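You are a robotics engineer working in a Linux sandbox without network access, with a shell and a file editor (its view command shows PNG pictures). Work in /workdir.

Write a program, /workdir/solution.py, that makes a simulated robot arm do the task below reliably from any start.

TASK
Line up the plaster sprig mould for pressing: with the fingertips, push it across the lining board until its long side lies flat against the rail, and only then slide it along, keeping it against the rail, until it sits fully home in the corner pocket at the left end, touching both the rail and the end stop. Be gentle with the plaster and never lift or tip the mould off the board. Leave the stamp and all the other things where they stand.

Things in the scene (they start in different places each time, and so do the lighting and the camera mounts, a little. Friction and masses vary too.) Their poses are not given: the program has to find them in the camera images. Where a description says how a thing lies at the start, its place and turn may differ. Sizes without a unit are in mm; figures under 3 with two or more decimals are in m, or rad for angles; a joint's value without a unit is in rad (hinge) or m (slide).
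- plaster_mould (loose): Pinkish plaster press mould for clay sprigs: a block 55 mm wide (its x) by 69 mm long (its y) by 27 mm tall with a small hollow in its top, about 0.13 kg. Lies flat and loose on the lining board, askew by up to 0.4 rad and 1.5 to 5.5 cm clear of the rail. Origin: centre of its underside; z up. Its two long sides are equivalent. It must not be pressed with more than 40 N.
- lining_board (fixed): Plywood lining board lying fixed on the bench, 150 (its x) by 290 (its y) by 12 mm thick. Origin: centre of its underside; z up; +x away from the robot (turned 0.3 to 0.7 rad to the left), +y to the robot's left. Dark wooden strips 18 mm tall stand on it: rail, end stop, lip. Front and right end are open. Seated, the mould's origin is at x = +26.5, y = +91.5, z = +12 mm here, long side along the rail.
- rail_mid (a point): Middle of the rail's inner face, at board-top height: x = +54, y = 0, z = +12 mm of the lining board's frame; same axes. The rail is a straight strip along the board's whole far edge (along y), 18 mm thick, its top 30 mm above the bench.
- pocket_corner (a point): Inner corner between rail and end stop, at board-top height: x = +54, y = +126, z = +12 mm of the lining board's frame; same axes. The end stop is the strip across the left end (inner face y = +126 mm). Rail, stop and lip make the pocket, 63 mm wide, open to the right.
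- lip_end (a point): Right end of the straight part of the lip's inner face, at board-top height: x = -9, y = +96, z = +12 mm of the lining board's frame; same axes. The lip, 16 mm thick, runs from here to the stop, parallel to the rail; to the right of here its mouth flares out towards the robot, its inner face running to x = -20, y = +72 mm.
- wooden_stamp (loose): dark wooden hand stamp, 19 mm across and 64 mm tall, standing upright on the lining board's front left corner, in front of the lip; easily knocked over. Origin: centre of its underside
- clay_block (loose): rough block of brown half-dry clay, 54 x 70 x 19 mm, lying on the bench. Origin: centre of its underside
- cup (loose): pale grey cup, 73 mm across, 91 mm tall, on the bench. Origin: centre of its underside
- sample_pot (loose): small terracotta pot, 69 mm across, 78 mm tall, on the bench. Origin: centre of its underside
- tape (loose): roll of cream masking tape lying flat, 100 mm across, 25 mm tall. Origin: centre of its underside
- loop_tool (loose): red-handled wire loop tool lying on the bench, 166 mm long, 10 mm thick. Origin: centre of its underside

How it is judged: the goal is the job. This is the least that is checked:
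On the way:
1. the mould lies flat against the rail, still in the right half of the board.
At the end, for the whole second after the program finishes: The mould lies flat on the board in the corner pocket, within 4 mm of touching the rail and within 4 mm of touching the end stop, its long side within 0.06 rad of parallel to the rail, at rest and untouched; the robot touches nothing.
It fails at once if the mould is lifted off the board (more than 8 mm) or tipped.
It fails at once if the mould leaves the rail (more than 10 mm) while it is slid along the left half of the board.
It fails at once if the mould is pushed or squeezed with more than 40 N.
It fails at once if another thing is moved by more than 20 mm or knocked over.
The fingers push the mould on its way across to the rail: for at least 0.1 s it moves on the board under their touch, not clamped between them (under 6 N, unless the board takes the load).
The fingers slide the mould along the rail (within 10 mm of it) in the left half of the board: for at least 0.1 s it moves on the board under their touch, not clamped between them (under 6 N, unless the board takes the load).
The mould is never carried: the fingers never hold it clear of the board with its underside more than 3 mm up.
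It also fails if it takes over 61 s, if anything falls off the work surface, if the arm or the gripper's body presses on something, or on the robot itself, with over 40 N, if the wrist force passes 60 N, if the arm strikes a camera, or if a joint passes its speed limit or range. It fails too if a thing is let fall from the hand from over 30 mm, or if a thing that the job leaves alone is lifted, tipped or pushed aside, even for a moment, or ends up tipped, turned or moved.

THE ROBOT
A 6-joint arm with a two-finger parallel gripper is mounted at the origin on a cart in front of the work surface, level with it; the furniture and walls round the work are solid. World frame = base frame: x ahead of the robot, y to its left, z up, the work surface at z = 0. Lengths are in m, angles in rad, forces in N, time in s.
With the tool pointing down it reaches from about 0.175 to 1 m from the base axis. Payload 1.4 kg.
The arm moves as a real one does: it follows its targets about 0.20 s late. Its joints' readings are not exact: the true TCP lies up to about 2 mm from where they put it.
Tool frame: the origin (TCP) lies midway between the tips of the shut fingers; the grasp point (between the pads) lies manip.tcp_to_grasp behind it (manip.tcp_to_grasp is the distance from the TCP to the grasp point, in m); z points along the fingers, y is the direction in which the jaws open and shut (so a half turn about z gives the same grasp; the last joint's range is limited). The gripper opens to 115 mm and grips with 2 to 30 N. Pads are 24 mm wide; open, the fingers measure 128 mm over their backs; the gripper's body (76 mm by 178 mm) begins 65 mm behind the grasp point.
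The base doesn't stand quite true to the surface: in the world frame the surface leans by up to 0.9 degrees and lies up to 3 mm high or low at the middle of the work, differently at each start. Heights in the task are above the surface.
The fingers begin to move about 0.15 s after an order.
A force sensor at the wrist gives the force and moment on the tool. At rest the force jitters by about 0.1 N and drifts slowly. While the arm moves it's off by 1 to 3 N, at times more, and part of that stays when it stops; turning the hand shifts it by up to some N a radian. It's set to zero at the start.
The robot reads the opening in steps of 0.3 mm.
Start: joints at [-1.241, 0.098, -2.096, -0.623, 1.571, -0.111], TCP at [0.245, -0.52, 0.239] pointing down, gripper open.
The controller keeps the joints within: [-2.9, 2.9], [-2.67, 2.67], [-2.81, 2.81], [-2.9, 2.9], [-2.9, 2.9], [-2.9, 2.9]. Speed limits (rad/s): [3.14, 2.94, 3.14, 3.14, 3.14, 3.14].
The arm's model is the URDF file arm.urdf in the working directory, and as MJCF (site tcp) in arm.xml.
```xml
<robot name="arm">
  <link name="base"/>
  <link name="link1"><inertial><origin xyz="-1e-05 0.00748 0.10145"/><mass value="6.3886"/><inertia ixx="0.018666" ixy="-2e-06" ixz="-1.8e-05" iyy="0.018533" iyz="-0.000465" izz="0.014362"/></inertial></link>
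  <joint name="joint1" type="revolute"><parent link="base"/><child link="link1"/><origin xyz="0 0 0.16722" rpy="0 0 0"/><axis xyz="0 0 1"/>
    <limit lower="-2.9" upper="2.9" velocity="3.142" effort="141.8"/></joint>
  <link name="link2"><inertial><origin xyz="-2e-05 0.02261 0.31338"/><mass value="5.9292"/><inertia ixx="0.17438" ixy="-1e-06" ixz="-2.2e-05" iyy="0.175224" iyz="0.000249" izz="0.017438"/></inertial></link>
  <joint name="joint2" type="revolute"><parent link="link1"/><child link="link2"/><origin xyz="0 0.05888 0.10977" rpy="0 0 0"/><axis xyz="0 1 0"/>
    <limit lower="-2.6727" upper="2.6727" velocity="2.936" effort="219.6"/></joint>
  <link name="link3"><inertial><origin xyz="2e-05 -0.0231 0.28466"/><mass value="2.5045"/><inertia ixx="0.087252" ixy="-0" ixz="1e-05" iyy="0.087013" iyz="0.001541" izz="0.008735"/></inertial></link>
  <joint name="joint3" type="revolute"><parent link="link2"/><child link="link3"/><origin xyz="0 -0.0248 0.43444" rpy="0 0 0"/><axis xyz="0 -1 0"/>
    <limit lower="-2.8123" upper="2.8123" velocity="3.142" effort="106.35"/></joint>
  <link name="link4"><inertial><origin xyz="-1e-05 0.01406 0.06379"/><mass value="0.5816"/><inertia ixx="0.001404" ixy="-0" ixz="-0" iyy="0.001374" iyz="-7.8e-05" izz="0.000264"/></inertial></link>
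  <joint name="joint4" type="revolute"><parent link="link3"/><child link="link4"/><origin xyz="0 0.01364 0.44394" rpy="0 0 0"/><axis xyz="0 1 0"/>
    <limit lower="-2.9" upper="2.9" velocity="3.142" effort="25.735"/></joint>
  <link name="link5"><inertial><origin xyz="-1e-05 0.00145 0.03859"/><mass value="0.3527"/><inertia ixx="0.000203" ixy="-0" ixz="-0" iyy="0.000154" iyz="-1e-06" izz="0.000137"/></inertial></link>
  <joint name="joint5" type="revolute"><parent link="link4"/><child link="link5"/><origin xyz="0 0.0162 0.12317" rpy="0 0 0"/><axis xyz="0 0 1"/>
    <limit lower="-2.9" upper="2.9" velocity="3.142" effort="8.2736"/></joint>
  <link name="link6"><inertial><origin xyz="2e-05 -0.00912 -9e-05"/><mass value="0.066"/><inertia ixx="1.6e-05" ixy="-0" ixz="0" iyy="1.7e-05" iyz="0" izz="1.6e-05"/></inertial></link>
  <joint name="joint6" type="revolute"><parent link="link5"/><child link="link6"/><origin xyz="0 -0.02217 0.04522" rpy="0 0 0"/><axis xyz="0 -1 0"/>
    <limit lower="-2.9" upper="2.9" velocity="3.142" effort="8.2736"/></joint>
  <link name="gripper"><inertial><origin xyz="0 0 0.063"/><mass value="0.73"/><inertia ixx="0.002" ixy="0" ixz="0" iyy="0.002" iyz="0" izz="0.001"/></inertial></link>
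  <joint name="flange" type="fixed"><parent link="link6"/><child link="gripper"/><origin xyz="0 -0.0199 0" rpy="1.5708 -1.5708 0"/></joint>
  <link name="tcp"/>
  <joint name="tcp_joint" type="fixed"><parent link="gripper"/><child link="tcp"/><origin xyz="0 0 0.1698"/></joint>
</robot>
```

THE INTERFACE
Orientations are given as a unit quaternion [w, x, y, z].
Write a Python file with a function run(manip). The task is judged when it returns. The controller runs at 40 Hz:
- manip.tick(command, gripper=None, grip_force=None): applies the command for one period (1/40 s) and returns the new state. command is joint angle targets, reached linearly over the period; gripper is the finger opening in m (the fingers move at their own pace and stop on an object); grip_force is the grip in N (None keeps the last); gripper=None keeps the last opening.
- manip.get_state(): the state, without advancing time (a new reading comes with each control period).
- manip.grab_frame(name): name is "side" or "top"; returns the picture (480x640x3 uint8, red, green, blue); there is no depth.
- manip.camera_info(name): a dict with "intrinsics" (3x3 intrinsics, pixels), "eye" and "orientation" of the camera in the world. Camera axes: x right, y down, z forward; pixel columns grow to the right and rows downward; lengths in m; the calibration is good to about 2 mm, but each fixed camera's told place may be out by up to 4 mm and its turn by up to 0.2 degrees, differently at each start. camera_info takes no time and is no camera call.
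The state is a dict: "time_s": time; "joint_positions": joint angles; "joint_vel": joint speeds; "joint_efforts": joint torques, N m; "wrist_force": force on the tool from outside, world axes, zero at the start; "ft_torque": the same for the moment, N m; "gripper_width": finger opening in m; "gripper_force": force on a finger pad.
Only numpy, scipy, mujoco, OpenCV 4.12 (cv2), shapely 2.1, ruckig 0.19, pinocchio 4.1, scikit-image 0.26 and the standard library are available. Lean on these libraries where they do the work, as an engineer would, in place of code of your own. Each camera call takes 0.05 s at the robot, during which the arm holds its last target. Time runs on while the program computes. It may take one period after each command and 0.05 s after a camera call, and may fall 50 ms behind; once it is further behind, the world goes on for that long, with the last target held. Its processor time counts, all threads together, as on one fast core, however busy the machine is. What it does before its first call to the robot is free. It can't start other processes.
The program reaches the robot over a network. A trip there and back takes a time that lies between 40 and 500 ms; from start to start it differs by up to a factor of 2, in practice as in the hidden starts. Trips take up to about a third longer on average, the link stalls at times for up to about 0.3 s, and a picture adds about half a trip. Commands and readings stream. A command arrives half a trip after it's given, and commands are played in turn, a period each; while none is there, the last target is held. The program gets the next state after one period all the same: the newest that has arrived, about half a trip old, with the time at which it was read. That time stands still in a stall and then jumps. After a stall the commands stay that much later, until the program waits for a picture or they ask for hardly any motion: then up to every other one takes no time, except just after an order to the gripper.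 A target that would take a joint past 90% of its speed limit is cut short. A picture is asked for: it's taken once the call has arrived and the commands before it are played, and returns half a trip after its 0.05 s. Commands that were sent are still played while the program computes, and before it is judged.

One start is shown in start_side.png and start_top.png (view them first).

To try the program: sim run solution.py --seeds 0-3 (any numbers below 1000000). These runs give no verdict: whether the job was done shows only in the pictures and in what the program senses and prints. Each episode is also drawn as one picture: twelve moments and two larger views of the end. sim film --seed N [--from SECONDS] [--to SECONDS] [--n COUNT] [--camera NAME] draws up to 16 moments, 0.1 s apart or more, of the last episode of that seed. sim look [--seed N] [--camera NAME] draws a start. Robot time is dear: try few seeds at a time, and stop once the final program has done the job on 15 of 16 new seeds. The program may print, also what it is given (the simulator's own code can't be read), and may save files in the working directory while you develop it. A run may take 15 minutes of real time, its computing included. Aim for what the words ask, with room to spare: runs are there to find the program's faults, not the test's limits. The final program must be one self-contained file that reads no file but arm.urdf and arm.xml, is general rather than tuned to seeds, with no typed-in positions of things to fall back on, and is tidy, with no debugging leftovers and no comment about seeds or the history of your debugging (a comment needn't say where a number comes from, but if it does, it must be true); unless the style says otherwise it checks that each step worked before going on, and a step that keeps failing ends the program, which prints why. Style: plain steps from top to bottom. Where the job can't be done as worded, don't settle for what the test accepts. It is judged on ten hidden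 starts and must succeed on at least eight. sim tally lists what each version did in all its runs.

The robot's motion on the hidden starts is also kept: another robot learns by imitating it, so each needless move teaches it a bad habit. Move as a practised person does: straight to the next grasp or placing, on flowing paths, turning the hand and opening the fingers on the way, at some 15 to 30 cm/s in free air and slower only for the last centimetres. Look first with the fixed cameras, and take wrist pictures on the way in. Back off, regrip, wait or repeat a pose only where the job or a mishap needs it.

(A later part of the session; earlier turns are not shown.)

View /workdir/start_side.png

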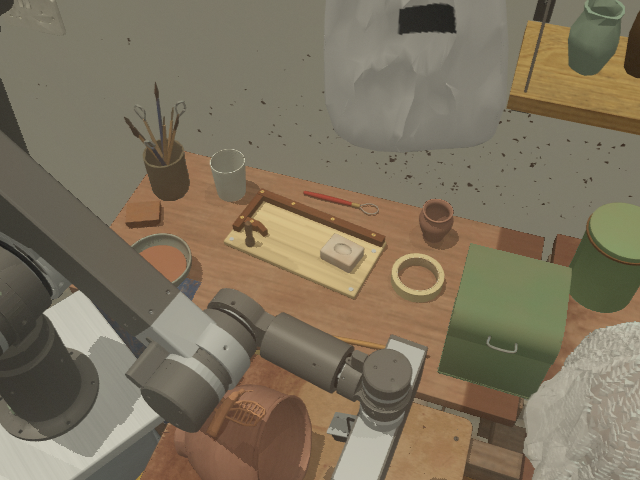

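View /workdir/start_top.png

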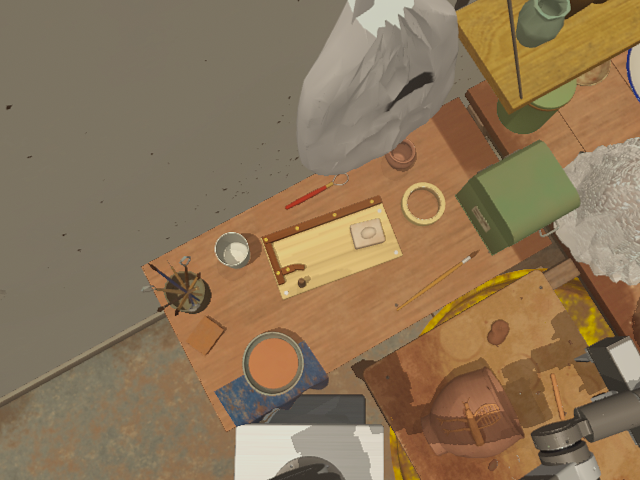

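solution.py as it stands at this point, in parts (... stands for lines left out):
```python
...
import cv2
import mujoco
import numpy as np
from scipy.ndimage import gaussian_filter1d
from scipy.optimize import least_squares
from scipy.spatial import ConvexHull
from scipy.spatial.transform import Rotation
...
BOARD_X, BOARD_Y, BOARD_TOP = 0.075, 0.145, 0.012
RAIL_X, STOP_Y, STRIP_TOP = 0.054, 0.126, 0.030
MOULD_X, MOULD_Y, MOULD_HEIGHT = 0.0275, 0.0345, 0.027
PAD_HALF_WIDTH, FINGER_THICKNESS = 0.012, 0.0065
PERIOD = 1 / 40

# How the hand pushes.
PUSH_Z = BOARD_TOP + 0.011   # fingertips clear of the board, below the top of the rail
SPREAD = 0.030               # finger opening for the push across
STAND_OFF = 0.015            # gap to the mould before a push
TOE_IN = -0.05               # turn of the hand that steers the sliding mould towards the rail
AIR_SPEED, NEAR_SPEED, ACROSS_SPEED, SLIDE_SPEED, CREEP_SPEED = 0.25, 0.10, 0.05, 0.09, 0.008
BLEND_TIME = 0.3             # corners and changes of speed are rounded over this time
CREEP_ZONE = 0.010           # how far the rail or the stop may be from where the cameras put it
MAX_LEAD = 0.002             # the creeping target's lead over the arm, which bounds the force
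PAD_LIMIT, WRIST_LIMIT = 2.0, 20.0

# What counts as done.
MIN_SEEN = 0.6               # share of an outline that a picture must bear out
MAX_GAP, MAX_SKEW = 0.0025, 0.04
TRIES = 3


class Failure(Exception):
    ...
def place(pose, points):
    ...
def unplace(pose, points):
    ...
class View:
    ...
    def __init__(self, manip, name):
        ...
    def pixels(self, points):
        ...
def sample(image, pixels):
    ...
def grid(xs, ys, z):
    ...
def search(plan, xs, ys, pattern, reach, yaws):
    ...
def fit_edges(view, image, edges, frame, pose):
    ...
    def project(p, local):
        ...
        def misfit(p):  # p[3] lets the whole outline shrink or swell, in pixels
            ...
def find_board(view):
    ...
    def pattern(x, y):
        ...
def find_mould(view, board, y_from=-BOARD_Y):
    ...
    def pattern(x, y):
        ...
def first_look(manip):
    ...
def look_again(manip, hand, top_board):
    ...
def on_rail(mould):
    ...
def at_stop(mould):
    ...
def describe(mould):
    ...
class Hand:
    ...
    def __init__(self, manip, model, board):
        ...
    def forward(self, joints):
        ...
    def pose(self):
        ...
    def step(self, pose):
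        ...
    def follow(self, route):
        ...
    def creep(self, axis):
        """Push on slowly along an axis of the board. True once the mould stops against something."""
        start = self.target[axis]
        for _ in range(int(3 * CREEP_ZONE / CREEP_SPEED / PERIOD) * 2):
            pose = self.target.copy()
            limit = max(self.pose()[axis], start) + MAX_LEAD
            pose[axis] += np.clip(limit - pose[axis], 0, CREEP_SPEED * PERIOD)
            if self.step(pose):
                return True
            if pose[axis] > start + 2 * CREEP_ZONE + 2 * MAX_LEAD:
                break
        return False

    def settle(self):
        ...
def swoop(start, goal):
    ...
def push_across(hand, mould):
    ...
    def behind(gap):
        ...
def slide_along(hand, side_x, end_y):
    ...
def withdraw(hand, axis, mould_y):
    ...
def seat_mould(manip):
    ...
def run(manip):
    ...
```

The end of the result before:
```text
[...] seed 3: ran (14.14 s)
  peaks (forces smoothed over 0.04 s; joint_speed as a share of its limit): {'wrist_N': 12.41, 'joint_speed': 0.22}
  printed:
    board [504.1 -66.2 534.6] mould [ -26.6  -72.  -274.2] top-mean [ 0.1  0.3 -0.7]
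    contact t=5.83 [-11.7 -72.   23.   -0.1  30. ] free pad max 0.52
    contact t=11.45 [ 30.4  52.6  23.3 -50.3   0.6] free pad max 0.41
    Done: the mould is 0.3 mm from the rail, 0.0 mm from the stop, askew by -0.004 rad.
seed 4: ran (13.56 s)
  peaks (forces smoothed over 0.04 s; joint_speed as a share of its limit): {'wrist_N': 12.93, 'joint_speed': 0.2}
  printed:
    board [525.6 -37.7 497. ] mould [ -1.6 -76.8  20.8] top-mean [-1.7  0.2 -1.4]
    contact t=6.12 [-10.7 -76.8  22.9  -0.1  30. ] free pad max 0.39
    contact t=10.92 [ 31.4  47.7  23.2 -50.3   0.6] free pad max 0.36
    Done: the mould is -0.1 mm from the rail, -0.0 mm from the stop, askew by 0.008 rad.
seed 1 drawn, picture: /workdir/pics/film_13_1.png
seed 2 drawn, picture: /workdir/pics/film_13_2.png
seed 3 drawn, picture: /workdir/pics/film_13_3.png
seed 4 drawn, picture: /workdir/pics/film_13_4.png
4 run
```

```bash
cd /workdir; ls data/log_*; python3 - <<'E'
import numpy as np
np.set_printoptions(precision=1,suppress=True,linewidth=170)
L=np.load('data/log_543_332.npy')
for r in L[95::3]: print('%.2f'%r[0],r[1:6]*1e3,r[6:11]*1e3,r[11:])
E
sim film --seed 2 --from 3 --to 10.5 --n 16 --camera side
```

View /workdir/pics/film_13_2.png

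```text
data/log_504_534.npy
data/log_505_675.npy
data/log_525_497.npy
data/log_542_332.npy
picture: /workdir/pics/part_0_2.png
Traceback (most recent call last):
  File "<stdin>", line 3, in <module>
FileNotFoundError: [Errno 2] No such file or directory: 'data/log_543_332.npy'
```

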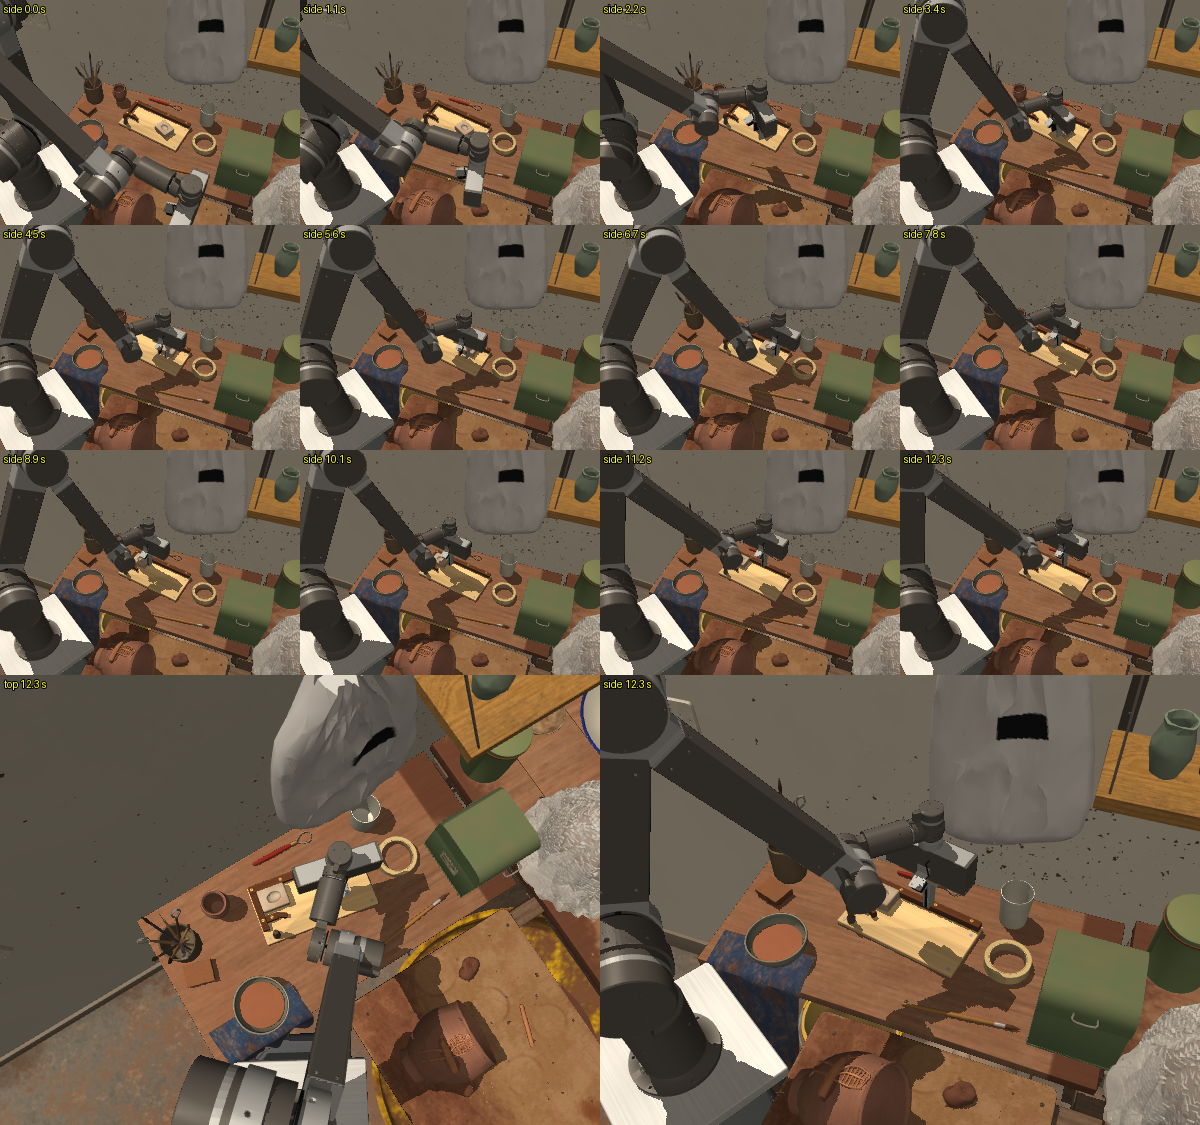

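```bash
cd /workdir; python3 - <<'E'
import numpy as np
np.set_printoptions(precision=1,suppress=True,linewidth=170)
L=np.load('data/log_542_332.npy')
for r in L[105::3]: print('%.2f'%r[0],r[1:6]*1e3,r[6:11]*1e3,r[11:])
E
```

View /workdir/pics/part_0_2.png

```text
2.91 [ -63.6  -37.3   27.3 -360.    30. ] [ -68.6  -39.6   55.7 -371.3   30. ] [ 0.   1.6 -0.8  0. ]
2.98 [ -62.1  -37.7   24.1 -359.7   30. ] [ -66.7  -37.8   45.9 -365.3   30. ] [ 0.4  0.9 -0.2  0. ]
3.06 [ -59.3  -38.8   23.1 -359.6   30. ] [ -65.5  -36.7   38.1 -361.7   30. ] [-0.1  0.9 -0.   0. ]
3.14 [ -55.8  -40.1   23.  -359.5   30. ] [ -64.3  -36.3   31.4 -359.7   30. ] [ 0.2  0.9 -0.1  0. ]
3.21 [ -52.3  -41.4   23.  -356.3   30. ] [ -62.9  -36.8   27.8 -358.7   30. ] [-0.1  0.8 -0.3  0. ]
3.28 [ -48.9  -42.9   23.  -338.7   30. ] [ -60.2  -38.    25.7 -358.9   30. ] [ 0.3  0.9 -0.5  0. ]
3.37 [ -45.5  -44.5   23.  -302.7   30. ] [ -56.2  -39.9   25.1 -357.7   30. ] [0.2 0.9 0.1 0. ]
3.44 [ -42.2  -46.3   23.  -258.5   30. ] [ -52.5  -41.6   25.  -349.8   30. ] [0.  1.2 0.3 0. ]
3.52 [ -38.9  -48.    23.  -213.6   30. ] [ -49.4  -43.1   24.6 -330.9   30. ] [-0.5  1.4  1.5  0.6]
3.58 [ -35.5  -49.7   23.  -168.8   30. ] [ -46.6  -44.4   24.3 -305.6   30. ] [-0.8  1.1  1.7  0.6]
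3.67 [ -32.2  -51.5   23.  -124.    30. ] [ -42.9  -46.2   24.2 -266.    30. ] [-1.4  0.6  1.6  0.6]
3.74 [-28.9 -53.2  23.  -79.2  30. ] [ -39.6  -48.    24.2 -225.9   30. ] [-1.2  1.   1.2  0.5]
3.82 [-25.8 -54.8  23.  -37.4  30. ] [ -36.2  -49.7   24.2 -183.5   30. ] [-1.   1.6  1.4  0.5]
3.88 [-23.7 -55.9  23.   -9.8  30. ] [ -33.3  -51.2   24.2 -144.8   30. ] [-1.   1.7  1.4  0.5]
3.97 [-23.  -56.2  23.   -0.6  30. ] [-29.6 -53.1  24.2 -97.5  30. ] [-0.6  1.4  0.7  0.5]
4.04 [-22.8 -56.3  23.    0.   30. ] [-26.7 -54.6  24.2 -60.8  30. ] [0.  0.7 0.4 0.4]
4.11 [-22.2 -56.3  23.    0.   30. ] [-24.7 -55.6  24.2 -36.9  30. ] [-0.8  1.2  0.8  0.4]
4.19 [-21.6 -56.3  23.    0.   30. ] [-23.4 -56.3  24.1 -18.5  30. ] [-1.2  1.4  1.5  0.5]
4.27 [-21.  -56.3  23.    0.   30. ] [-22.9 -56.4  23.8  -9.7  30. ] [-0.7  1.   1.1  0.5]
4.33 [-20.7 -56.3  23.    0.   30. ] [-22.6 -56.3  23.5  -5.4  30. ] [-0.6  0.9  1.1  0.5]
4.42 [-20.2 -56.3  23.    0.   30. ] [-21.9 -56.3  23.3  -2.5  30. ] [-0.9  1.1  1.5  0.6]
4.48 [-19.6 -56.3  23.    0.   30. ] [-21.5 -56.3  23.2  -1.3  30. ] [-0.9  1.5  1.8  0.6]
4.57 [-19.1 -56.3  23.    0.   30. ] [-20.9 -56.3  23.1  -0.5  30. ] [-0.9  1.5  1.8  0.6]
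4.64 [-18.6 -56.3  23.    0.   30. ] [-20.4 -56.3  23.1   0.   30. ] [-1.   1.3  1.9  0.7]
4.72 [-18.1 -56.3  23.    0.   30. ] [-19.9 -56.3  23.1   0.5  30. ] [-1.   1.1  1.9  0.7]
4.78 [-17.5 -56.3  23.    0.   30. ] [-19.4 -56.3  23.    0.4  30. ] [-1.   1.3  1.6  0.7]
4.87 [-17.  -56.3  23.    0.   30. ] [-18.8 -56.2  23.    0.4  30. ] [-1.   1.3  1.5  0.7]
4.93 [-16.5 -56.3  23.    0.   30. ] [-18.3 -56.2  23.    0.3  30. ] [-1.2  1.3  1.5  0.6]
5.01 [-15.9 -56.3  23.    0.   30. ] [-17.8 -56.3  23.    0.2  30. ] [-1.5  1.6  1.7  1. ]
5.09 [-17.8 -56.2  23.    0.   30. ] [-17.7 -56.3  22.9   0.   30. ] [-9.   3.6  9.9  4.6]
5.17 [-18.7 -56.2  23.    0.   30. ] [-17.7 -56.3  22.9  -0.1  30. ] [-11.4   4.2  12.2   5.8]
5.23 [-21.  -56.3  23.    0.   30. ] [-17.7 -56.3  22.9  -0.1  30. ] [-11.    4.1  11.9   5.6]
5.31 [-23.9 -57.7  23.    0.   29.2] [-17.7 -56.3  22.9  -0.2  30. ] [-7.   1.6  7.8  3.6]
5.39 [-25.4 -62.1  23.    0.   26.9] [-18.1 -55.9  22.6   1.   30. ] [ 0.2  1.9 -0.   0. ]
5.46 [-25.8 -69.   23.    0.   23.2] [-19.8 -56.   22.2   1.7  30. ] [ 0.1  1.5 -0.2  0. ]
5.54 [-25.8 -76.5  23.    0.   19.2] [-22.7 -57.5  21.9   2.   29.4] [-0.5  1.9  0.1  0. ]
5.62 [-25.8 -84.   23.    0.   15.1] [-24.5 -61.3  22.1   1.6  27.4] [-0.2  1.8 -0.1  0. ]
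5.69 [-25.8 -91.5  23.    0.   11.1] [-25.2 -67.3  23.    1.   23.9] [ 0.3  1.6 -0.2  0. ]
5.76 [-25.8 -99.   23.   -0.    7.1] [-25.1 -73.8  23.7   0.4  20.7] [0.2 1.  0.4 0. ]
5.84 [ -25.2 -106.    23.    -0.7    3.4] [-24.9 -82.2  23.9  -0.1  16. ] [-0.   1.5  0.4  0. ]
5.91 [ -22.4 -110.6   23.    -4.4    0.9] [-25.1 -88.8  23.6  -0.4  12.5] [-0.   0.9  0.3  0. ]
5.99 [ -16.4 -112.2   23.   -12.3    0.1] [-25.3 -96.6  23.2  -1.1   8.1] [-0.1  1.4 -0.2  0. ]
6.07 [  -9.  -112.3   23.   -22.     0. ] [ -24.5 -102.9   22.9   -3.5    4.4] [-0.7  1.4  0.3  0. ]
6.14 [  -1.5 -112.3   23.   -31.9    0. ] [ -21.7 -107.4   22.9   -7.3    1.7] [-0.4  1.1 -0.1  0. ]
6.22 [   5.6 -112.1   23.   -41.2    0. ] [ -17.  -110.4   23.   -14.5    0.6] [-0.1  1.  -0.   0. ]
6.29 [  10.4 -110.7   23.   -47.6    0. ] [ -10.8 -111.9   23.   -22.3    0.6] [ 0.1  0.8 -0.1  0. ]
6.36 [  12.1 -107.8   23.   -49.8    0. ] [  -4.6 -112.3   23.1  -29.2    0.6] [-0.2  1.8 -0.2  0. ]
6.44 [  12.2 -104.1   23.   -50.     0. ] [   2.8 -112.    23.1  -37.     0.6] [0.4 1.3 0.2 0. ]
6.51 [  12.3 -100.2   23.   -50.     0. ] [   7.2 -110.8   23.1  -41.6    0.6] [0.2 0.9 0.2 0. ]
6.59 [ 12.5 -95.4  23.  -50.    0. ] [  10.1 -107.9   22.9  -45.4    0.6] [ 0.1  1.1 -0.2  0. ]
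6.66 [ 12.9 -89.4  23.  -50.    0. ] [  11.1 -105.    22.5  -47.3    0.6] [-0.2  0.9 -0.4  0. ]
6.74 [ 13.5 -82.7  23.  -50.    0. ] [  11.3 -100.6   21.9  -48.8    0.6] [ 0.2 -0.2 -0.1  0.5]
6.81 [ 14.1 -76.   23.  -50.    0. ] [ 11.6 -96.7  22.  -49.9   0.6] [0.2 0.2 0.4 0.4]
6.89 [ 14.7 -69.3  23.  -50.    0. ] [ 12.1 -90.5  22.3 -50.3   0.6] [-0.4  0.3  0.3  0.4]
6.97 [ 15.3 -62.5  23.  -50.    0. ] [ 12.9 -84.4  22.6 -50.2   0.6] [-0.5  0.2 -0.1  0.4]
7.04 [ 15.9 -55.8  23.  -50.    0. ] [ 13.7 -78.   22.9 -50.1   0.6] [-0.5  0.8 -0.1  0.4]
7.11 [ 16.4 -49.1  23.  -50.    0. ] [ 14.3 -72.1  23.  -50.    0.6] [-0.5  0.3  0.4  0.5]
7.18 [ 17.  -42.4  23.  -50.    0. ] [ 15.  -65.5  23.  -49.9   0.6] [-0.9  0.2  0.3  0.5]
7.27 [ 17.6 -35.6  23.  -50.    0. ] [ 15.7 -58.1  23.  -49.9   0.6] [-1.1 -0.2  0.8  0.5]
7.34 [ 18.2 -28.9  23.  -50.    0. ] [ 16.3 -51.4  23.  -49.9   0.6] [-1.4  0.7 -0.   0.5]
7.42 [ 18.8 -22.2  23.  -50.    0. ] [ 16.9 -44.7  23.  -49.9   0.6] [-0.9 -0.2  0.1  0.5]
7.49 [ 19.4 -15.5  23.  -50.    0. ] [ 17.5 -37.9  23.  -50.    0.6] [-0.7  0.2  0.2  0.5]
7.56 [ 20.   -8.7  23.  -50.    0. ] [ 18.  -32.   23.  -49.9   0.6] [-0.6  0.   0.4  0.5]
7.63 [ 20.5  -2.   23.  -50.    0. ] [ 18.6 -25.2  23.  -49.9   0.6] [-0.8  0.1  0.   0.5]
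7.71 [ 21.1   4.7  23.  -50.    0. ] [ 19.2 -18.5  23.  -50.    0.6] [-0.9 -0.  -0.3  0.5]
7.79 [ 21.7  11.4  23.  -50.    0. ] [ 19.8 -11.1  23.  -50.    0.6] [-1.   0.6 -0.1  0.5]
7.87 [ 22.3  18.2  23.  -50.    0. ] [ 20.4  -4.3  23.  -50.    0.6] [-1.4  0.2  0.1  0.5]
7.94 [ 22.9  24.9  23.  -50.    0. ] [ 21.    2.4  23.  -50.    0.6] [-1.3  0.2  0.2  0.5]
8.01 [ 23.5  31.5  23.  -50.    0. ] [ 21.5   8.4  23.  -50.    0.6] [-0.7  0.2  0.6  0.5]
8.09 [ 23.9  37.1  23.  -50.    0. ] [ 22.2  15.8  23.  -50.    0.6] [-1.   0.4  1.   0.5]
8.17 [ 24.2  39.9  23.  -50.    0. ] [ 22.8  22.5  23.  -49.9   0.6] [-0.9 -0.4  0.1  0.5]
8.24 [ 24.2  40.5  23.  -50.    0. ] [ 23.3  28.9  23.  -49.6   0.6] [-0.9  0.6  0.   0.5]
8.32 [ 24.2  40.9  23.  -50.    0. ] [ 23.7  34.   23.  -49.2   0.6] [-0.7  0.5  0.   0.5]
8.38 [ 24.2  41.5  23.  -50.    0. ] [ 23.9  37.1  23.  -49.    0.6] [-0.7  0.5  0.2  0.5]
8.46 [ 24.2  42.1  23.  -50.    0. ] [ 24.2  38.9  23.  -49.3   0.6] [-0.2  0.  -0.1  0.5]
8.54 [ 24.2  42.5  23.  -50.    0. ] [ 24.3  40.   23.  -49.9   0.6] [-0.7  0.  -0.1  0.5]
8.61 [ 24.2  42.6  23.  -50.    0. ] [ 24.3  40.7  23.  -50.2   0.6] [-1.  -0.2 -0.   0.6]
8.69 [ 24.2  43.1  23.  -50.    0. ] [ 24.3  41.4  23.  -50.4   0.6] [-0.9 -0.1  0.1  0.5]
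8.77 [ 24.2  43.7  23.  -50.    0. ] [ 24.3  41.9  23.  -50.4   0.6] [-0.9  0.  -0.1  0.5]
8.84 [ 24.2  44.1  23.  -50.    0. ] [ 24.3  42.3  23.  -50.4   0.6] [-0.9 -0.1  0.4  0.5]
8.92 [ 24.2  44.6  23.  -50.    0. ] [ 24.3  42.8  23.  -50.4   0.6] [-0.8 -0.1  0.2  0.6]
8.98 [ 24.2  45.1  23.  -50.    0. ] [ 24.3  43.3  23.  -50.3   0.6] [-0.7 -0.   0.3  0.6]
9.06 [ 24.2  45.6  23.  -50.    0. ] [ 24.3  43.8  23.  -50.2   0.6] [-0.9 -0.1  0.4  0.6]
9.13 [ 24.2  46.2  23.  -50.    0. ] [ 24.3  44.3  23.  -50.1   0.6] [-1.  -0.2  0.3  0.6]
9.22 [ 24.2  46.7  23.  -50.    0. ] [ 24.2  44.9  23.  -50.1   0.6] [-1.  -0.2  0.2  0.6]
9.28 [ 24.2  47.2  23.  -50.    0. ] [ 24.3  45.4  23.  -50.1   0.6] [-1.1 -0.4  0.4  0.7]
9.37 [ 24.2  47.8  23.  -50.    0. ] [ 24.3  46.   23.  -50.1   0.6] [-1.2 -0.1  0.7  0.7]
9.44 [ 24.2  48.3  23.  -50.    0. ] [ 24.3  46.5  23.  -50.    0.6] [-1.2 -0.3  0.8  0.7]
9.52 [ 24.2  48.8  23.  -50.    0. ] [ 24.2  46.9  23.  -50.    0.6] [-1.5 -1.3  0.8  1.2]
9.59 [ 24.2  49.   23.  -50.    0. ] [ 24.2  47.   23.1 -50.2   0.6] [-1.4 -3.6 -0.1  2.3]
9.67 [ 24.2  46.6  23.1 -50.    0. ] [ 24.2  47.1  23.2 -50.6   0.6] [-1.5 -5.1 -0.   3.2]
9.74 [ 24.2  44.   23.2 -50.    0. ] [ 24.2  47.   23.3 -50.8   0.6] [-1.7 -5.5 -0.1  3.3]
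9.82 [ 24.2  38.4  24.6 -50.    0. ] [ 24.2  47.   23.3 -50.5   0.6] [-1.4 -4.2 -0.2  2.7]
9.89 [ 24.2  32.2  29.8 -50.    0. ] [ 24.2  46.9  23.2 -49.3   0.6] [-0.4  0.1 -0.5  0.6]
9.97 [ 24.1  26.5  38.7 -50.    0. ] [ 23.9  45.1  23.2 -48.    0.6] [-0.2  1.3  0.2  0. ]
10.04 [ 22.8  19.6  48.8 -50.    0. ] [ 23.6  40.8  24.6 -47.9   0.6] [ 0.2  1.9 -0.1  0. ]
10.11 [ 18.9   9.2  59.5 -50.    0. ] [ 23.5  35.9  28.2 -48.5   0.6] [ 0.1  1.  -0.7  0. ]
10.18 [ 12.9  -3.9  70.5 -50.    0. ] [ 23.5  29.5  35.6 -48.9   0.6] [-0.4  1.2 -0.7  0. ]
10.27 [  6.4 -17.5  81.7 -50.    0. ] [ 22.4  20.7  46.5 -48.7   0.6] [ 0.5  1.  -0.   0. ]
10.34 [ -0.  -31.   92.8 -50.    0. ] [ 19.4  10.7  57.2 -48.5   0.6] [ 0.4  1.8 -0.   0. ]
10.41 [ -5.8 -43.1 102.7 -50.    0. ] [ 15.5   0.4  67.  -48.7   0.6] [ 0.   1.3 -0.1  0. ]
10.49 [ -9.1 -50.1 108.5 -50.    0. ] [  9.2 -13.7  79.2 -49.3   0.6] [-0.2  1.4 -0.   0. ]
10.57 [-10.  -51.9 109.9 -50.    0. ] [  3.4 -26.3  90.  -50.2   0.6] [ 0.1  1.2 -0.6  0. ]
10.64 [-10. -52. 110. -50.   0.] [ -1.5 -37.5  99.8 -51.5   0.6] [ 0.4  0.9 -0.4  0. ]
10.72 [-10. -52. 110. -50.   0.] [ -4.8 -45.2 106.5 -52.2   0.6] [0.4 1.3 0.6 0. ]
10.78 [-10. -52. 110. -50.   0.] [ -6.8 -48.8 109.1 -51.9   0.6] [-0.1  0.9  0.4  0. ]
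```

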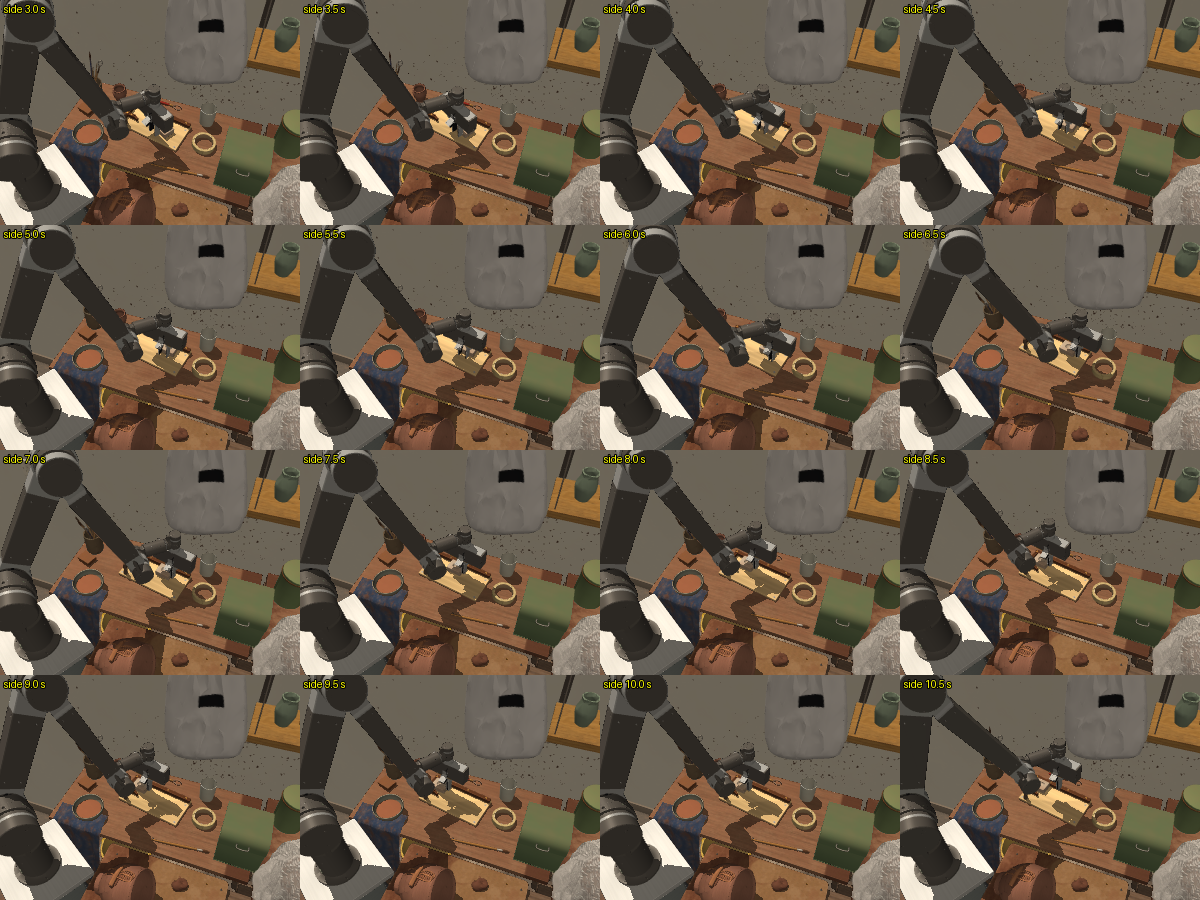

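```bash
cd /workdir; python3 - <<'E'
s=open('solution.py').read()
s=s.replace("STAND_OFF = 0.015 ","STAND_OFF = 0.018 ")
s=s.replace("""        start = self.target[axis]
        for _ in range(int(3 * CREEP_ZONE / CREEP_SPEED / PERIOD) * 2):
""","""        start = self.target[axis]
        for _ in range(int(CREEP_TIME / PERIOD)):
""")
s=s.replace("MAX_LEAD = 0.002 ","CREEP_TIME = 8.0             # longest wait for the rail or the stop\nMAX_LEAD = 0.002 ")
s=s.replace("PAD_LIMIT, WRIST_LIMIT = 2.0, 20.0\n","PAD_LIMIT = 2.0              # pad force that a freely sliding mould does not reach\nWRIST_LIMIT = 20.0           # wrist force that means some other part has met something\n")
open('solution.py','w').write(s)
E
cat > fault_tail.py <<'E'

_st2=Hand.step; F={'a':0,'b':0,'c':0}; _creep=Hand.creep
def _f(self,pose):
    r=_st2(self,pose)
    if not F['a'] and pose[2]<0.024 and pose[4]>0.02 and pose[0]>-0.030: F['a']=1; print('FAULT across'); return True
    if not F['c'] and pose[2]<0.024 and pose[4]<0.001 and pose[1]>-0.01: F['c']=1; print('FAULT slide'); return True
    return r
def _c(self,axis):
    r=_creep(self,axis)
    if axis==0 and not F['b']: F['b']=1; print('FAULT doubt'); return False
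    return r
Hand.step=_f; Hand.creep=_c
E
cat solution.py wrap_tail.py fault_tail.py > exp.py; sim run exp.py --seeds 5-6
```

```text
seed 5: ran (20.38 s)
  peaks (forces smoothed over 0.04 s; joint_speed as a share of its limit): {'wrist_N': 15.36, 'joint_speed': 0.26}
  printed:
    board [484.4  53.1 409.5] mould [ -29.5  -75.  -360.3] top-mean [-2.  -1.4  1.5]
    FAULT across
    The push across did not end at the rail by touch: the mould is 18.2 mm from the rail, 167.3 mm from the stop, askew by -0.083 rad.
    contact t=8.93 [-15.3 -75.8  23.    0.1  30. ] free pad max 0.59
    FAULT doubt
    The push across did not end at the rail by touch: the mould is 0.8 mm from the rail, 167.2 mm from the stop, askew by -0.005 rad.
    FAULT slide
    The slide did not end at the stop by touch.
    Not home yet: the mould is 0.5 mm from the rail, 62.0 mm from the stop, askew by -0.009 rad.
    contact t=17.70 [ 28.2  48.   23.1 -50.3   0.6] free pad max 0.74
    Done: the mould is 0.5 mm from the rail, 1.1 mm from the stop, askew by 0.006 rad.
seed 6: ran (19.1 s)
  peaks (forces smoothed over 0.04 s; joint_speed as a share of its limit): {'wrist_N': 11.71, 'joint_speed': 0.22}
  printed:
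    board [499.3 -25.7 447.4] mould [  -1.2  -61.3 -139.3] top-mean [-2.3 -3.2  3.3]
    FAULT across
    The push across did not end at the rail by touch: the mould is 13.6 mm from the rail, 153.5 mm from the stop, askew by -0.060 rad.
    contact t=7.70 [-17.5 -62.   23.    0.   30. ] free pad max 0.42
    FAULT doubt
    The push across did not end at the rail by touch: the mould is 0.0 mm from the rail, 153.0 mm from the stop, askew by -0.007 rad.
    FAULT slide
    The slide did not end at the stop by touch.
    Not home yet: the mould is 0.0 mm from the rail, 61.3 mm from the stop, askew by -0.011 rad.
    contact t=16.33 [ 29.   49.3  23.2 -50.3   0.6] free pad max 0.32
    Done: the mould is 0.1 mm from the rail, -0.2 mm from the stop, askew by -0.002 rad.
seed 5 drawn, picture: /workdir/pics/film_15_5.png
seed 6 drawn, picture: /workdir/pics/film_15_6.png
2 run
```

```bash
cd /workdir; sim run solution.py --seeds 100-107
```

```text
seed 100: ran (13.57 s)
  peaks (forces smoothed over 0.04 s; joint_speed as a share of its limit): {'wrist_N': 13.34, 'joint_speed': 0.25}
  printed:
    Done: the mould is 0.7 mm from the rail, -0.2 mm from the stop, askew by 0.003 rad.
seed 101: ran (13.54 s)
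  peaks (forces smoothed over 0.04 s; joint_speed as a share of its limit): {'wrist_N': 11.29, 'joint_speed': 0.21}
  printed:
    Done: the mould is 0.6 mm from the rail, -0.0 mm from the stop, askew by 0.001 rad.
seed 102: ran (13.92 s)
  peaks (forces smoothed over 0.04 s; joint_speed as a share of its limit): {'wrist_N': 13.67, 'joint_speed': 0.23}
  printed:
    Done: the mould is 0.4 mm from the rail, 0.3 mm from the stop, askew by 0.000 rad.
seed 103: ran (12.18 s)
  peaks (forces smoothed over 0.04 s; joint_speed as a share of its limit): {'wrist_N': 12.64, 'joint_speed': 0.19}
  printed:
    Done: the mould is 0.7 mm from the rail, 0.4 mm from the stop, askew by -0.000 rad.
seed 104: ran (13.45 s)
  peaks (forces smoothed over 0.04 s; joint_speed as a share of its limit): {'wrist_N': 14.1, 'joint_speed': 0.23}
  printed:
    Done: the mould is 0.3 mm from the rail, 0.8 mm from the stop, askew by -0.001 rad.
seed 105: ran (13.33 s)
  peaks (forces smoothed over 0.04 s; joint_speed as a share of its limit): {'wrist_N': 14.37, 'joint_speed': 0.21}
  printed:
    Done: the mould is -0.1 mm from the rail, -0.1 mm from the stop, askew by 0.005 rad.
seed 106: ran (15.02 s)
  peaks (forces smoothed over 0.04 s; joint_speed as a share of its limit): {'wrist_N': 14.45, 'joint_speed': 0.21}
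  printed:
    Done: the mould is 0.7 mm from the rail, 0.4 mm from the stop, askew by 0.006 rad.
seed 107: ran (13.86 s)
  peaks (forces smoothed over 0.04 s; joint_speed as a share of its limit): {'wrist_N': 13.12, 'joint_speed': 0.25}
  printed:
    Done: the mould is 0.1 mm from the rail, 0.1 mm from the stop, askew by 0.000 rad.
seed 100 drawn, picture: /workdir/pics/film_23_100.png
seed 101 drawn, picture: /workdir/pics/film_23_101.png
seed 102 drawn, picture: /workdir/pics/film_23_102.png
seed 103 drawn, picture: /workdir/pics/film_23_103.png
seed 104 drawn, picture: /workdir/pics/film_23_104.png
seed 105 drawn, picture: /workdir/pics/film_23_105.png
seed 106 drawn, picture: /workdir/pics/film_23_106.png
seed 107 drawn, picture: /workdir/pics/film_23_107.png
8 run
```

```bash
cd /workdir; sim run solution.py --seeds 108-115; python3 - <<'E'
import cv2,glob,numpy as np
ims=[]
for s in range(100,116):
    im=cv2.imread(sorted(glob.glob(f'pics/film_*_{s}.png'))[-1])
    c=cv2.resize(im[675+110:675+380,130:470],None,fx=1.3,fy=1.3,interpolation=cv2.INTER_CUBIC); cv2.putText(c,str(s),(5,20),0,.7,(0,255,255),2); ims.append(c)
cv2.imwrite('pics/ends.png',np.vstack([np.hstack(ims[i:i+4]) for i in range(0,16,4)]))
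E
```

View /workdir/pics/ends.png

```text
seed 108: ran (13.37 s)
  peaks (forces smoothed over 0.04 s; joint_speed as a share of its limit): {'wrist_N': 11.83, 'joint_speed': 0.2}
  printed:
    Done: the mould is 0.7 mm from the rail, -0.3 mm from the stop, askew by -0.000 rad.
seed 109: ran (13.86 s)
  peaks (forces smoothed over 0.04 s; joint_speed as a share of its limit): {'wrist_N': 14.28, 'joint_speed': 0.2}
  printed:
    Done: the mould is 0.6 mm from the rail, -1.0 mm from the stop, askew by -0.001 rad.
seed 110: ran (13.43 s)
  peaks (forces smoothed over 0.04 s; joint_speed as a share of its limit): {'wrist_N': 11.91, 'joint_speed': 0.23}
  printed:
    Done: the mould is 0.5 mm from the rail, -0.0 mm from the stop, askew by -0.013 rad.
seed 111: ran (13.47 s)
  peaks (forces smoothed over 0.04 s; joint_speed as a share of its limit): {'wrist_N': 13.72, 'joint_speed': 0.26}
  printed:
    Done: the mould is -0.1 mm from the rail, -0.0 mm from the stop, askew by -0.008 rad.
seed 112: ran (13.47 s)
  peaks (forces smoothed over 0.04 s; joint_speed as a share of its limit): {'wrist_N': 12.98, 'joint_speed': 0.26}
  printed:
    Done: the mould is 0.6 mm from the rail, 0.3 mm from the stop, askew by 0.014 rad.
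seed 113: ran (12.58 s)
  peaks (forces smoothed over 0.04 s; joint_speed as a share of its limit): {'wrist_N': 13.92, 'joint_speed': 0.21}
  printed:
    Done: the mould is 0.1 mm from the rail, -0.0 mm from the stop, askew by 0.006 rad.
seed 114: ran (13.2 s)
  peaks (forces smoothed over 0.04 s; joint_speed as a share of its limit): {'wrist_N': 11.7, 'joint_speed': 0.2}
  printed:
    Done: the mould is 0.4 mm from the rail, -0.3 mm from the stop, askew by 0.000 rad.
seed 115: ran (14.52 s)
  peaks (forces smoothed over 0.04 s; joint_speed as a share of its limit): {'wrist_N': 12.75, 'joint_speed': 0.21}
  printed:
    Done: the mould is 0.4 mm from the rail, -0.0 mm from the stop, askew by -0.005 rad.
seed 108 drawn, picture: /workdir/pics/film_31_108.png
seed 109 drawn, picture: /workdir/pics/film_31_109.png
seed 110 drawn, picture: /workdir/pics/film_31_110.png
seed 111 drawn, picture: /workdir/pics/film_31_111.png
seed 112 drawn, picture: /workdir/pics/film_31_112.png
seed 113 drawn, picture: /workdir/pics/film_31_113.png
seed 114 drawn, picture: /workdir/pics/film_31_114.png
seed 115 drawn, picture: /workdir/pics/film_31_115.png
8 run
```

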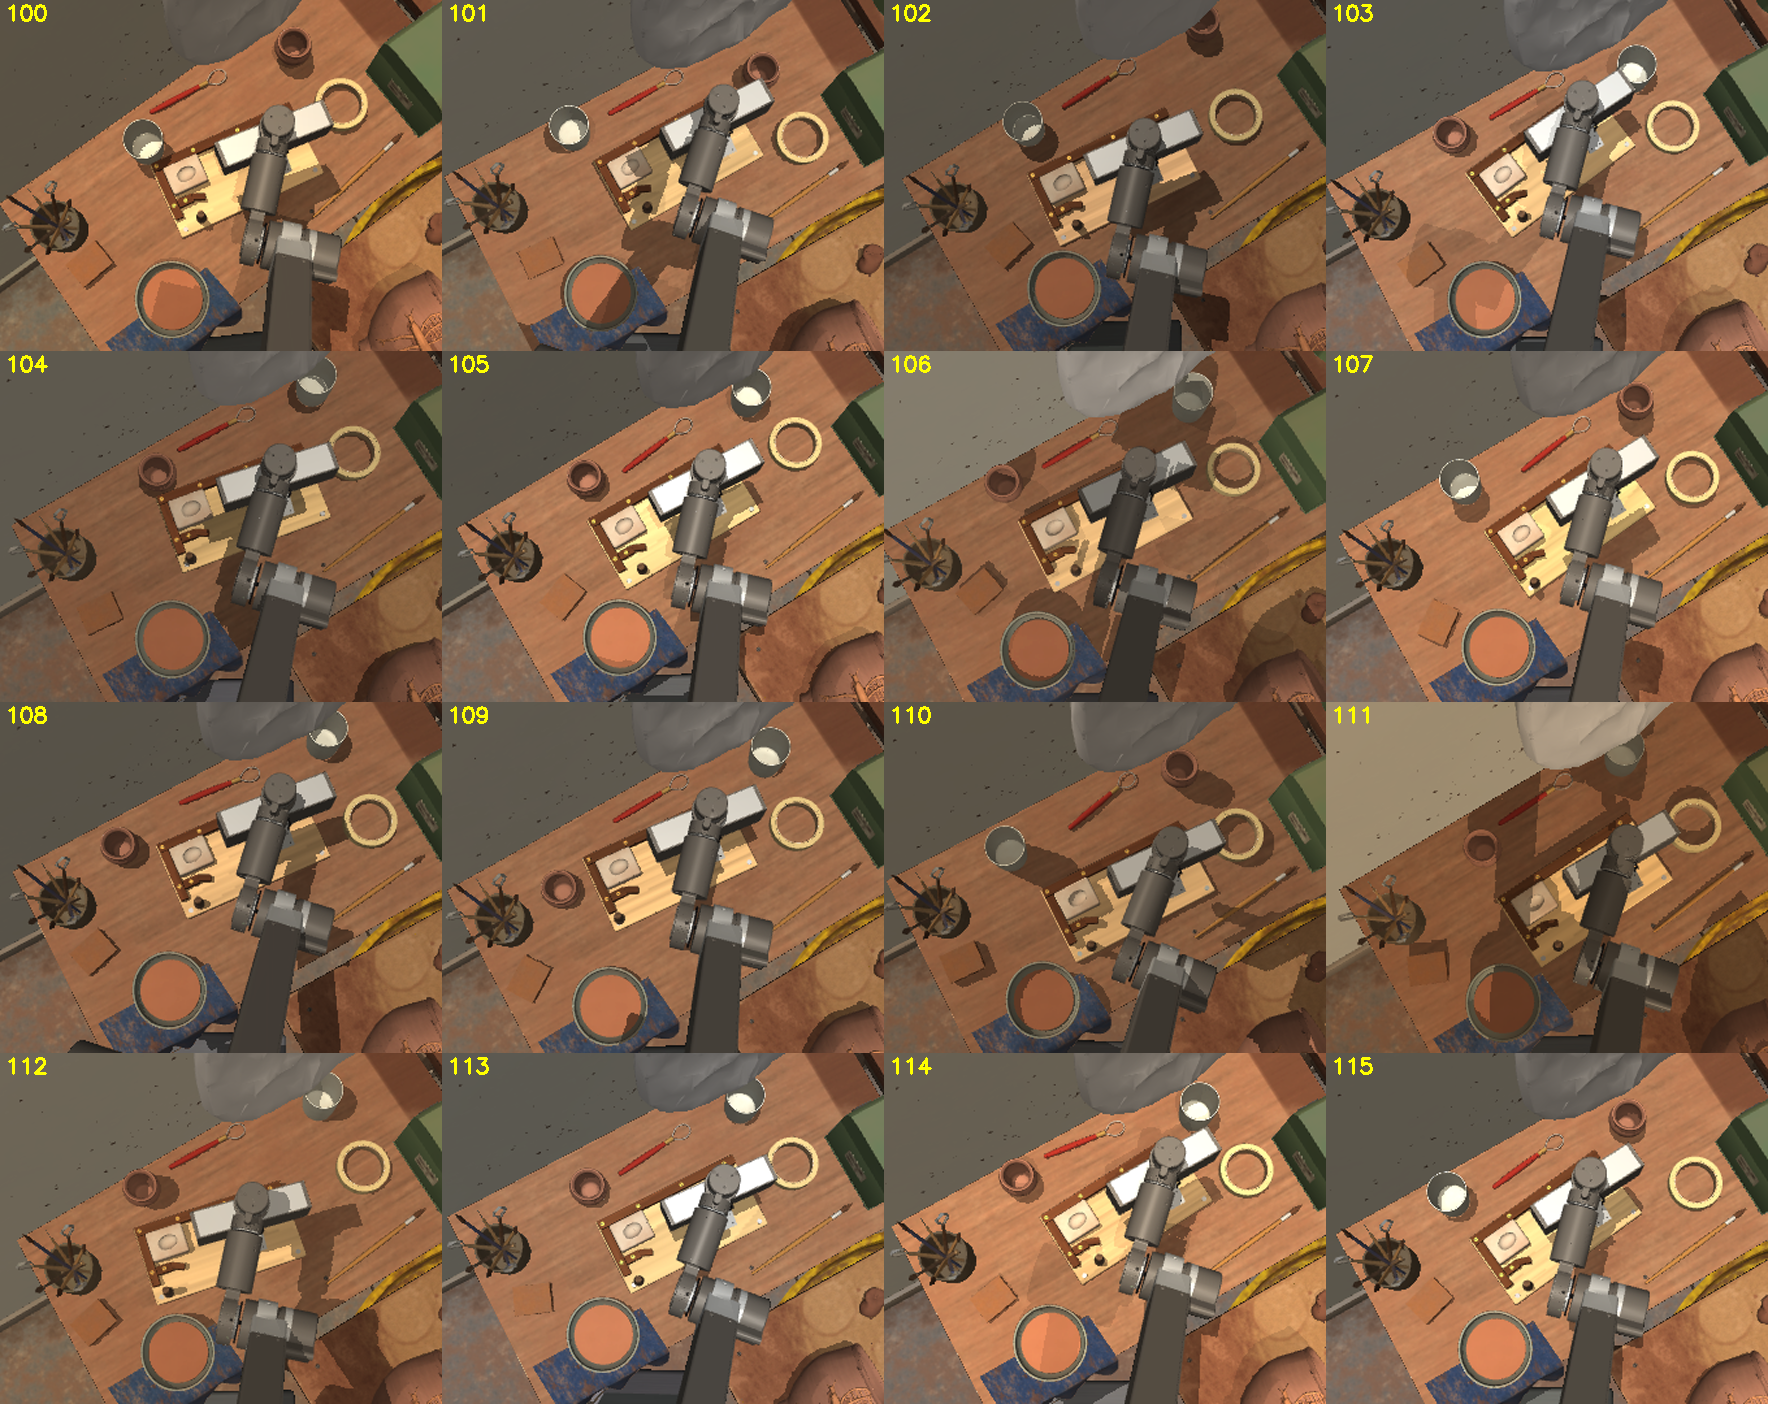

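```bash
cd /workdir; for s in $(seq 100 115); do sim film --seed $s --camera top --from 0 --to 12 --n 2; done > films.txt; python3 - <<'E'
import cv2,numpy as np
out=[]
for l in open('films.txt'):
    im=cv2.imread(l.split()[-1])
    if not out: print(im.shape)
    h=im.shape[0]; w=h*4//3
    a,b=im[:,:w],im[:,w:2*w]
    d=np.clip(cv2.absdiff(a,b).astype(int)*4+a//4,0,255).astype(np.uint8)
    out.append(cv2.resize(d[int(h*.22):int(h*.85),int(w*.2):int(w*.8)],(440,346)))
cv2.imwrite('pics/diff.png',np.vstack([np.hstack(out[i:i+4]) for i in range(0,16,4)]))
E
sim tally
```

View /workdir/pics/diff.png

```text
(450, 1200, 3)
version 1, cap.py: 8 runs, on seeds 0-7; peak wrist force 0 N, highest fall 0 mm, largest shift of a thing to be left alone 0 mm
version 2, exp.py: 1 runs, on seeds 0; peak wrist force 22 N, highest fall 0 mm, largest shift of a thing to be left alone 0 mm
version 3, exp.py: 4 runs, on seeds 1-4; peak wrist force 16 N, highest fall 0 mm, largest shift of a thing to be left alone 0 mm
version 4, exp.py: 2 runs, on seeds 5-6; peak wrist force 15 N, highest fall 0 mm, largest shift of a thing to be left alone 0 mm
version 5, solution.py as it stands: 16 runs, on seeds 100-115; peak wrist force 14 N, highest fall 0 mm, largest shift of a thing to be left alone 0 mm
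```

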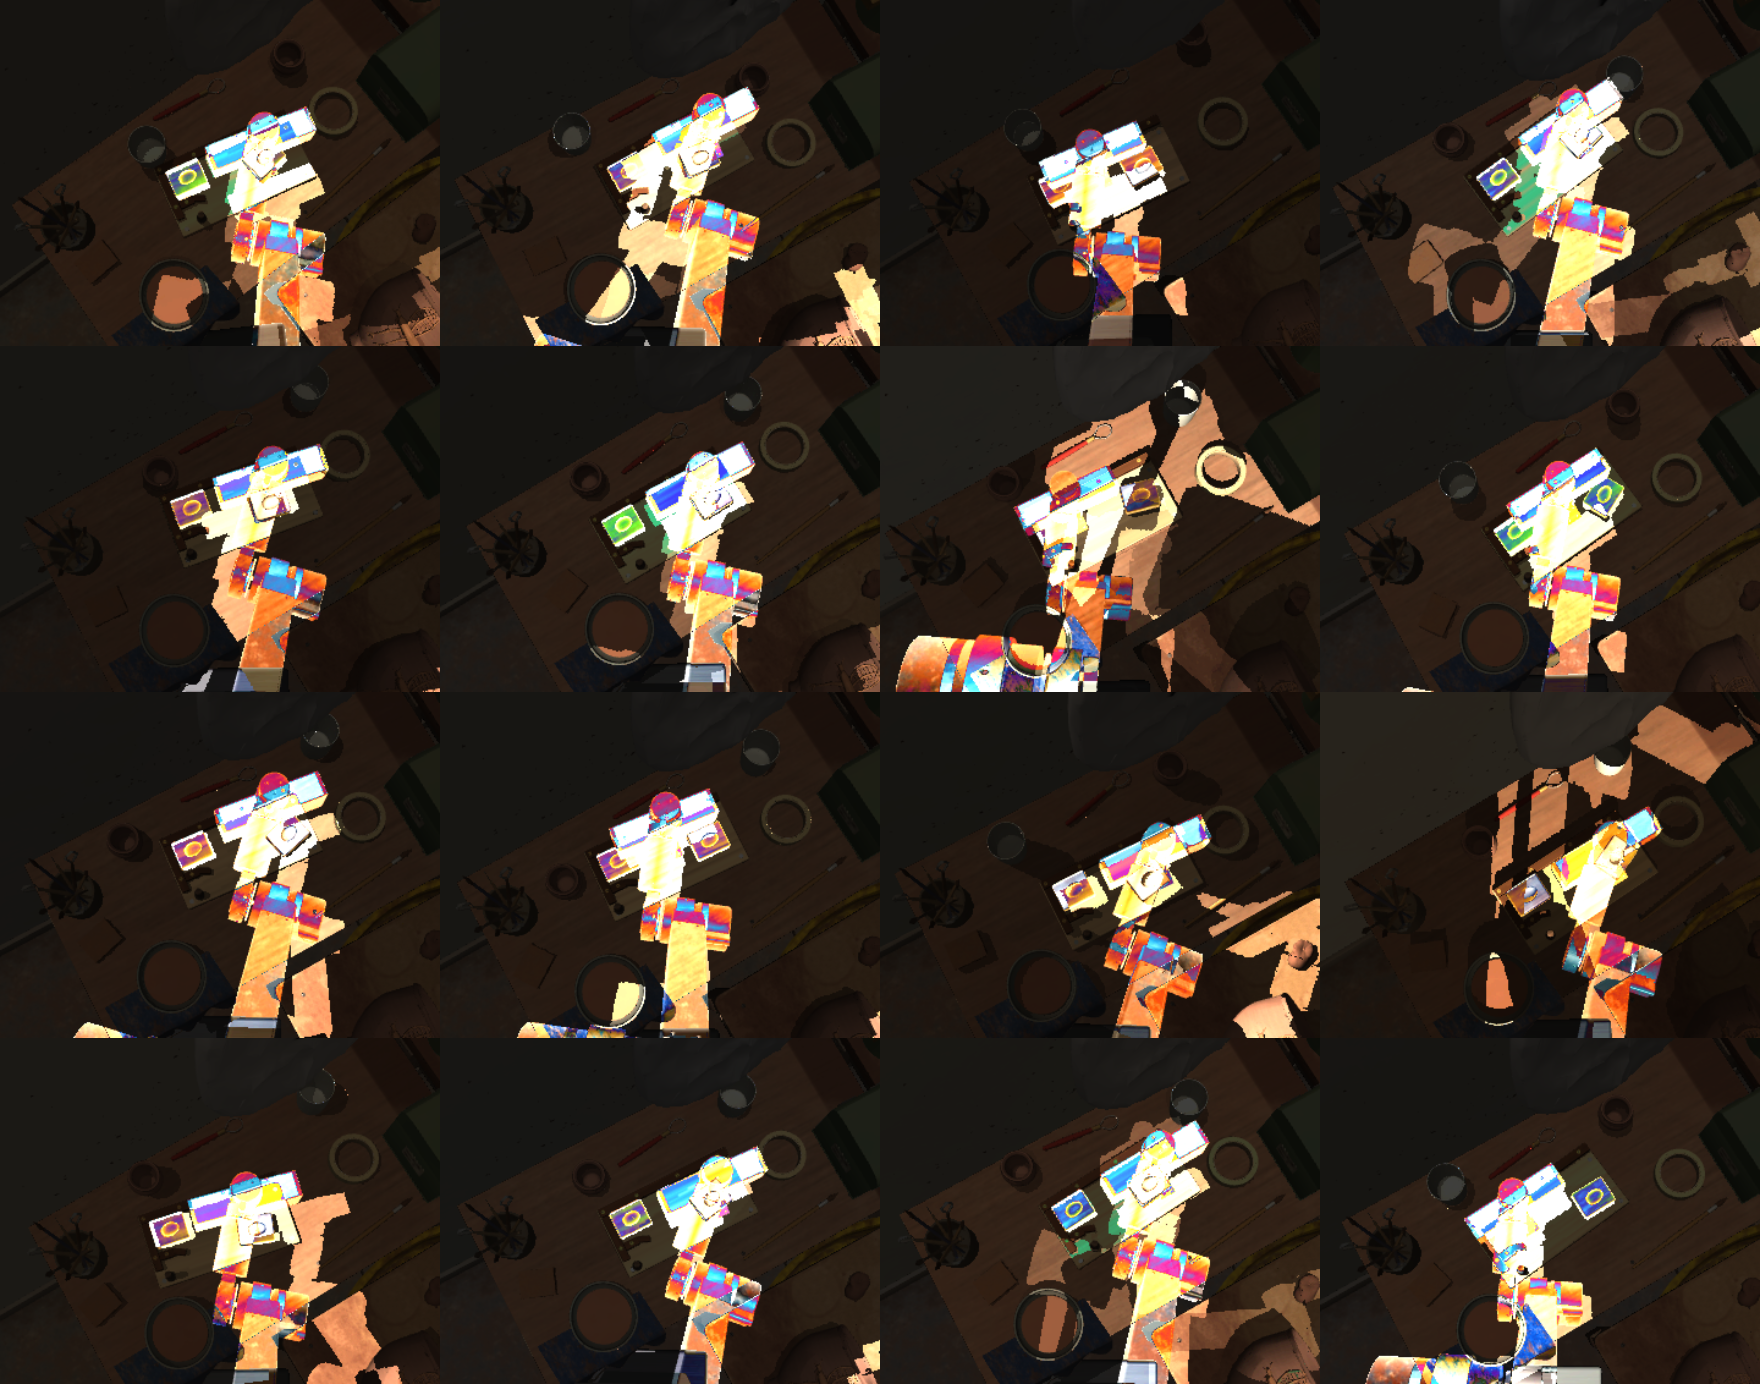

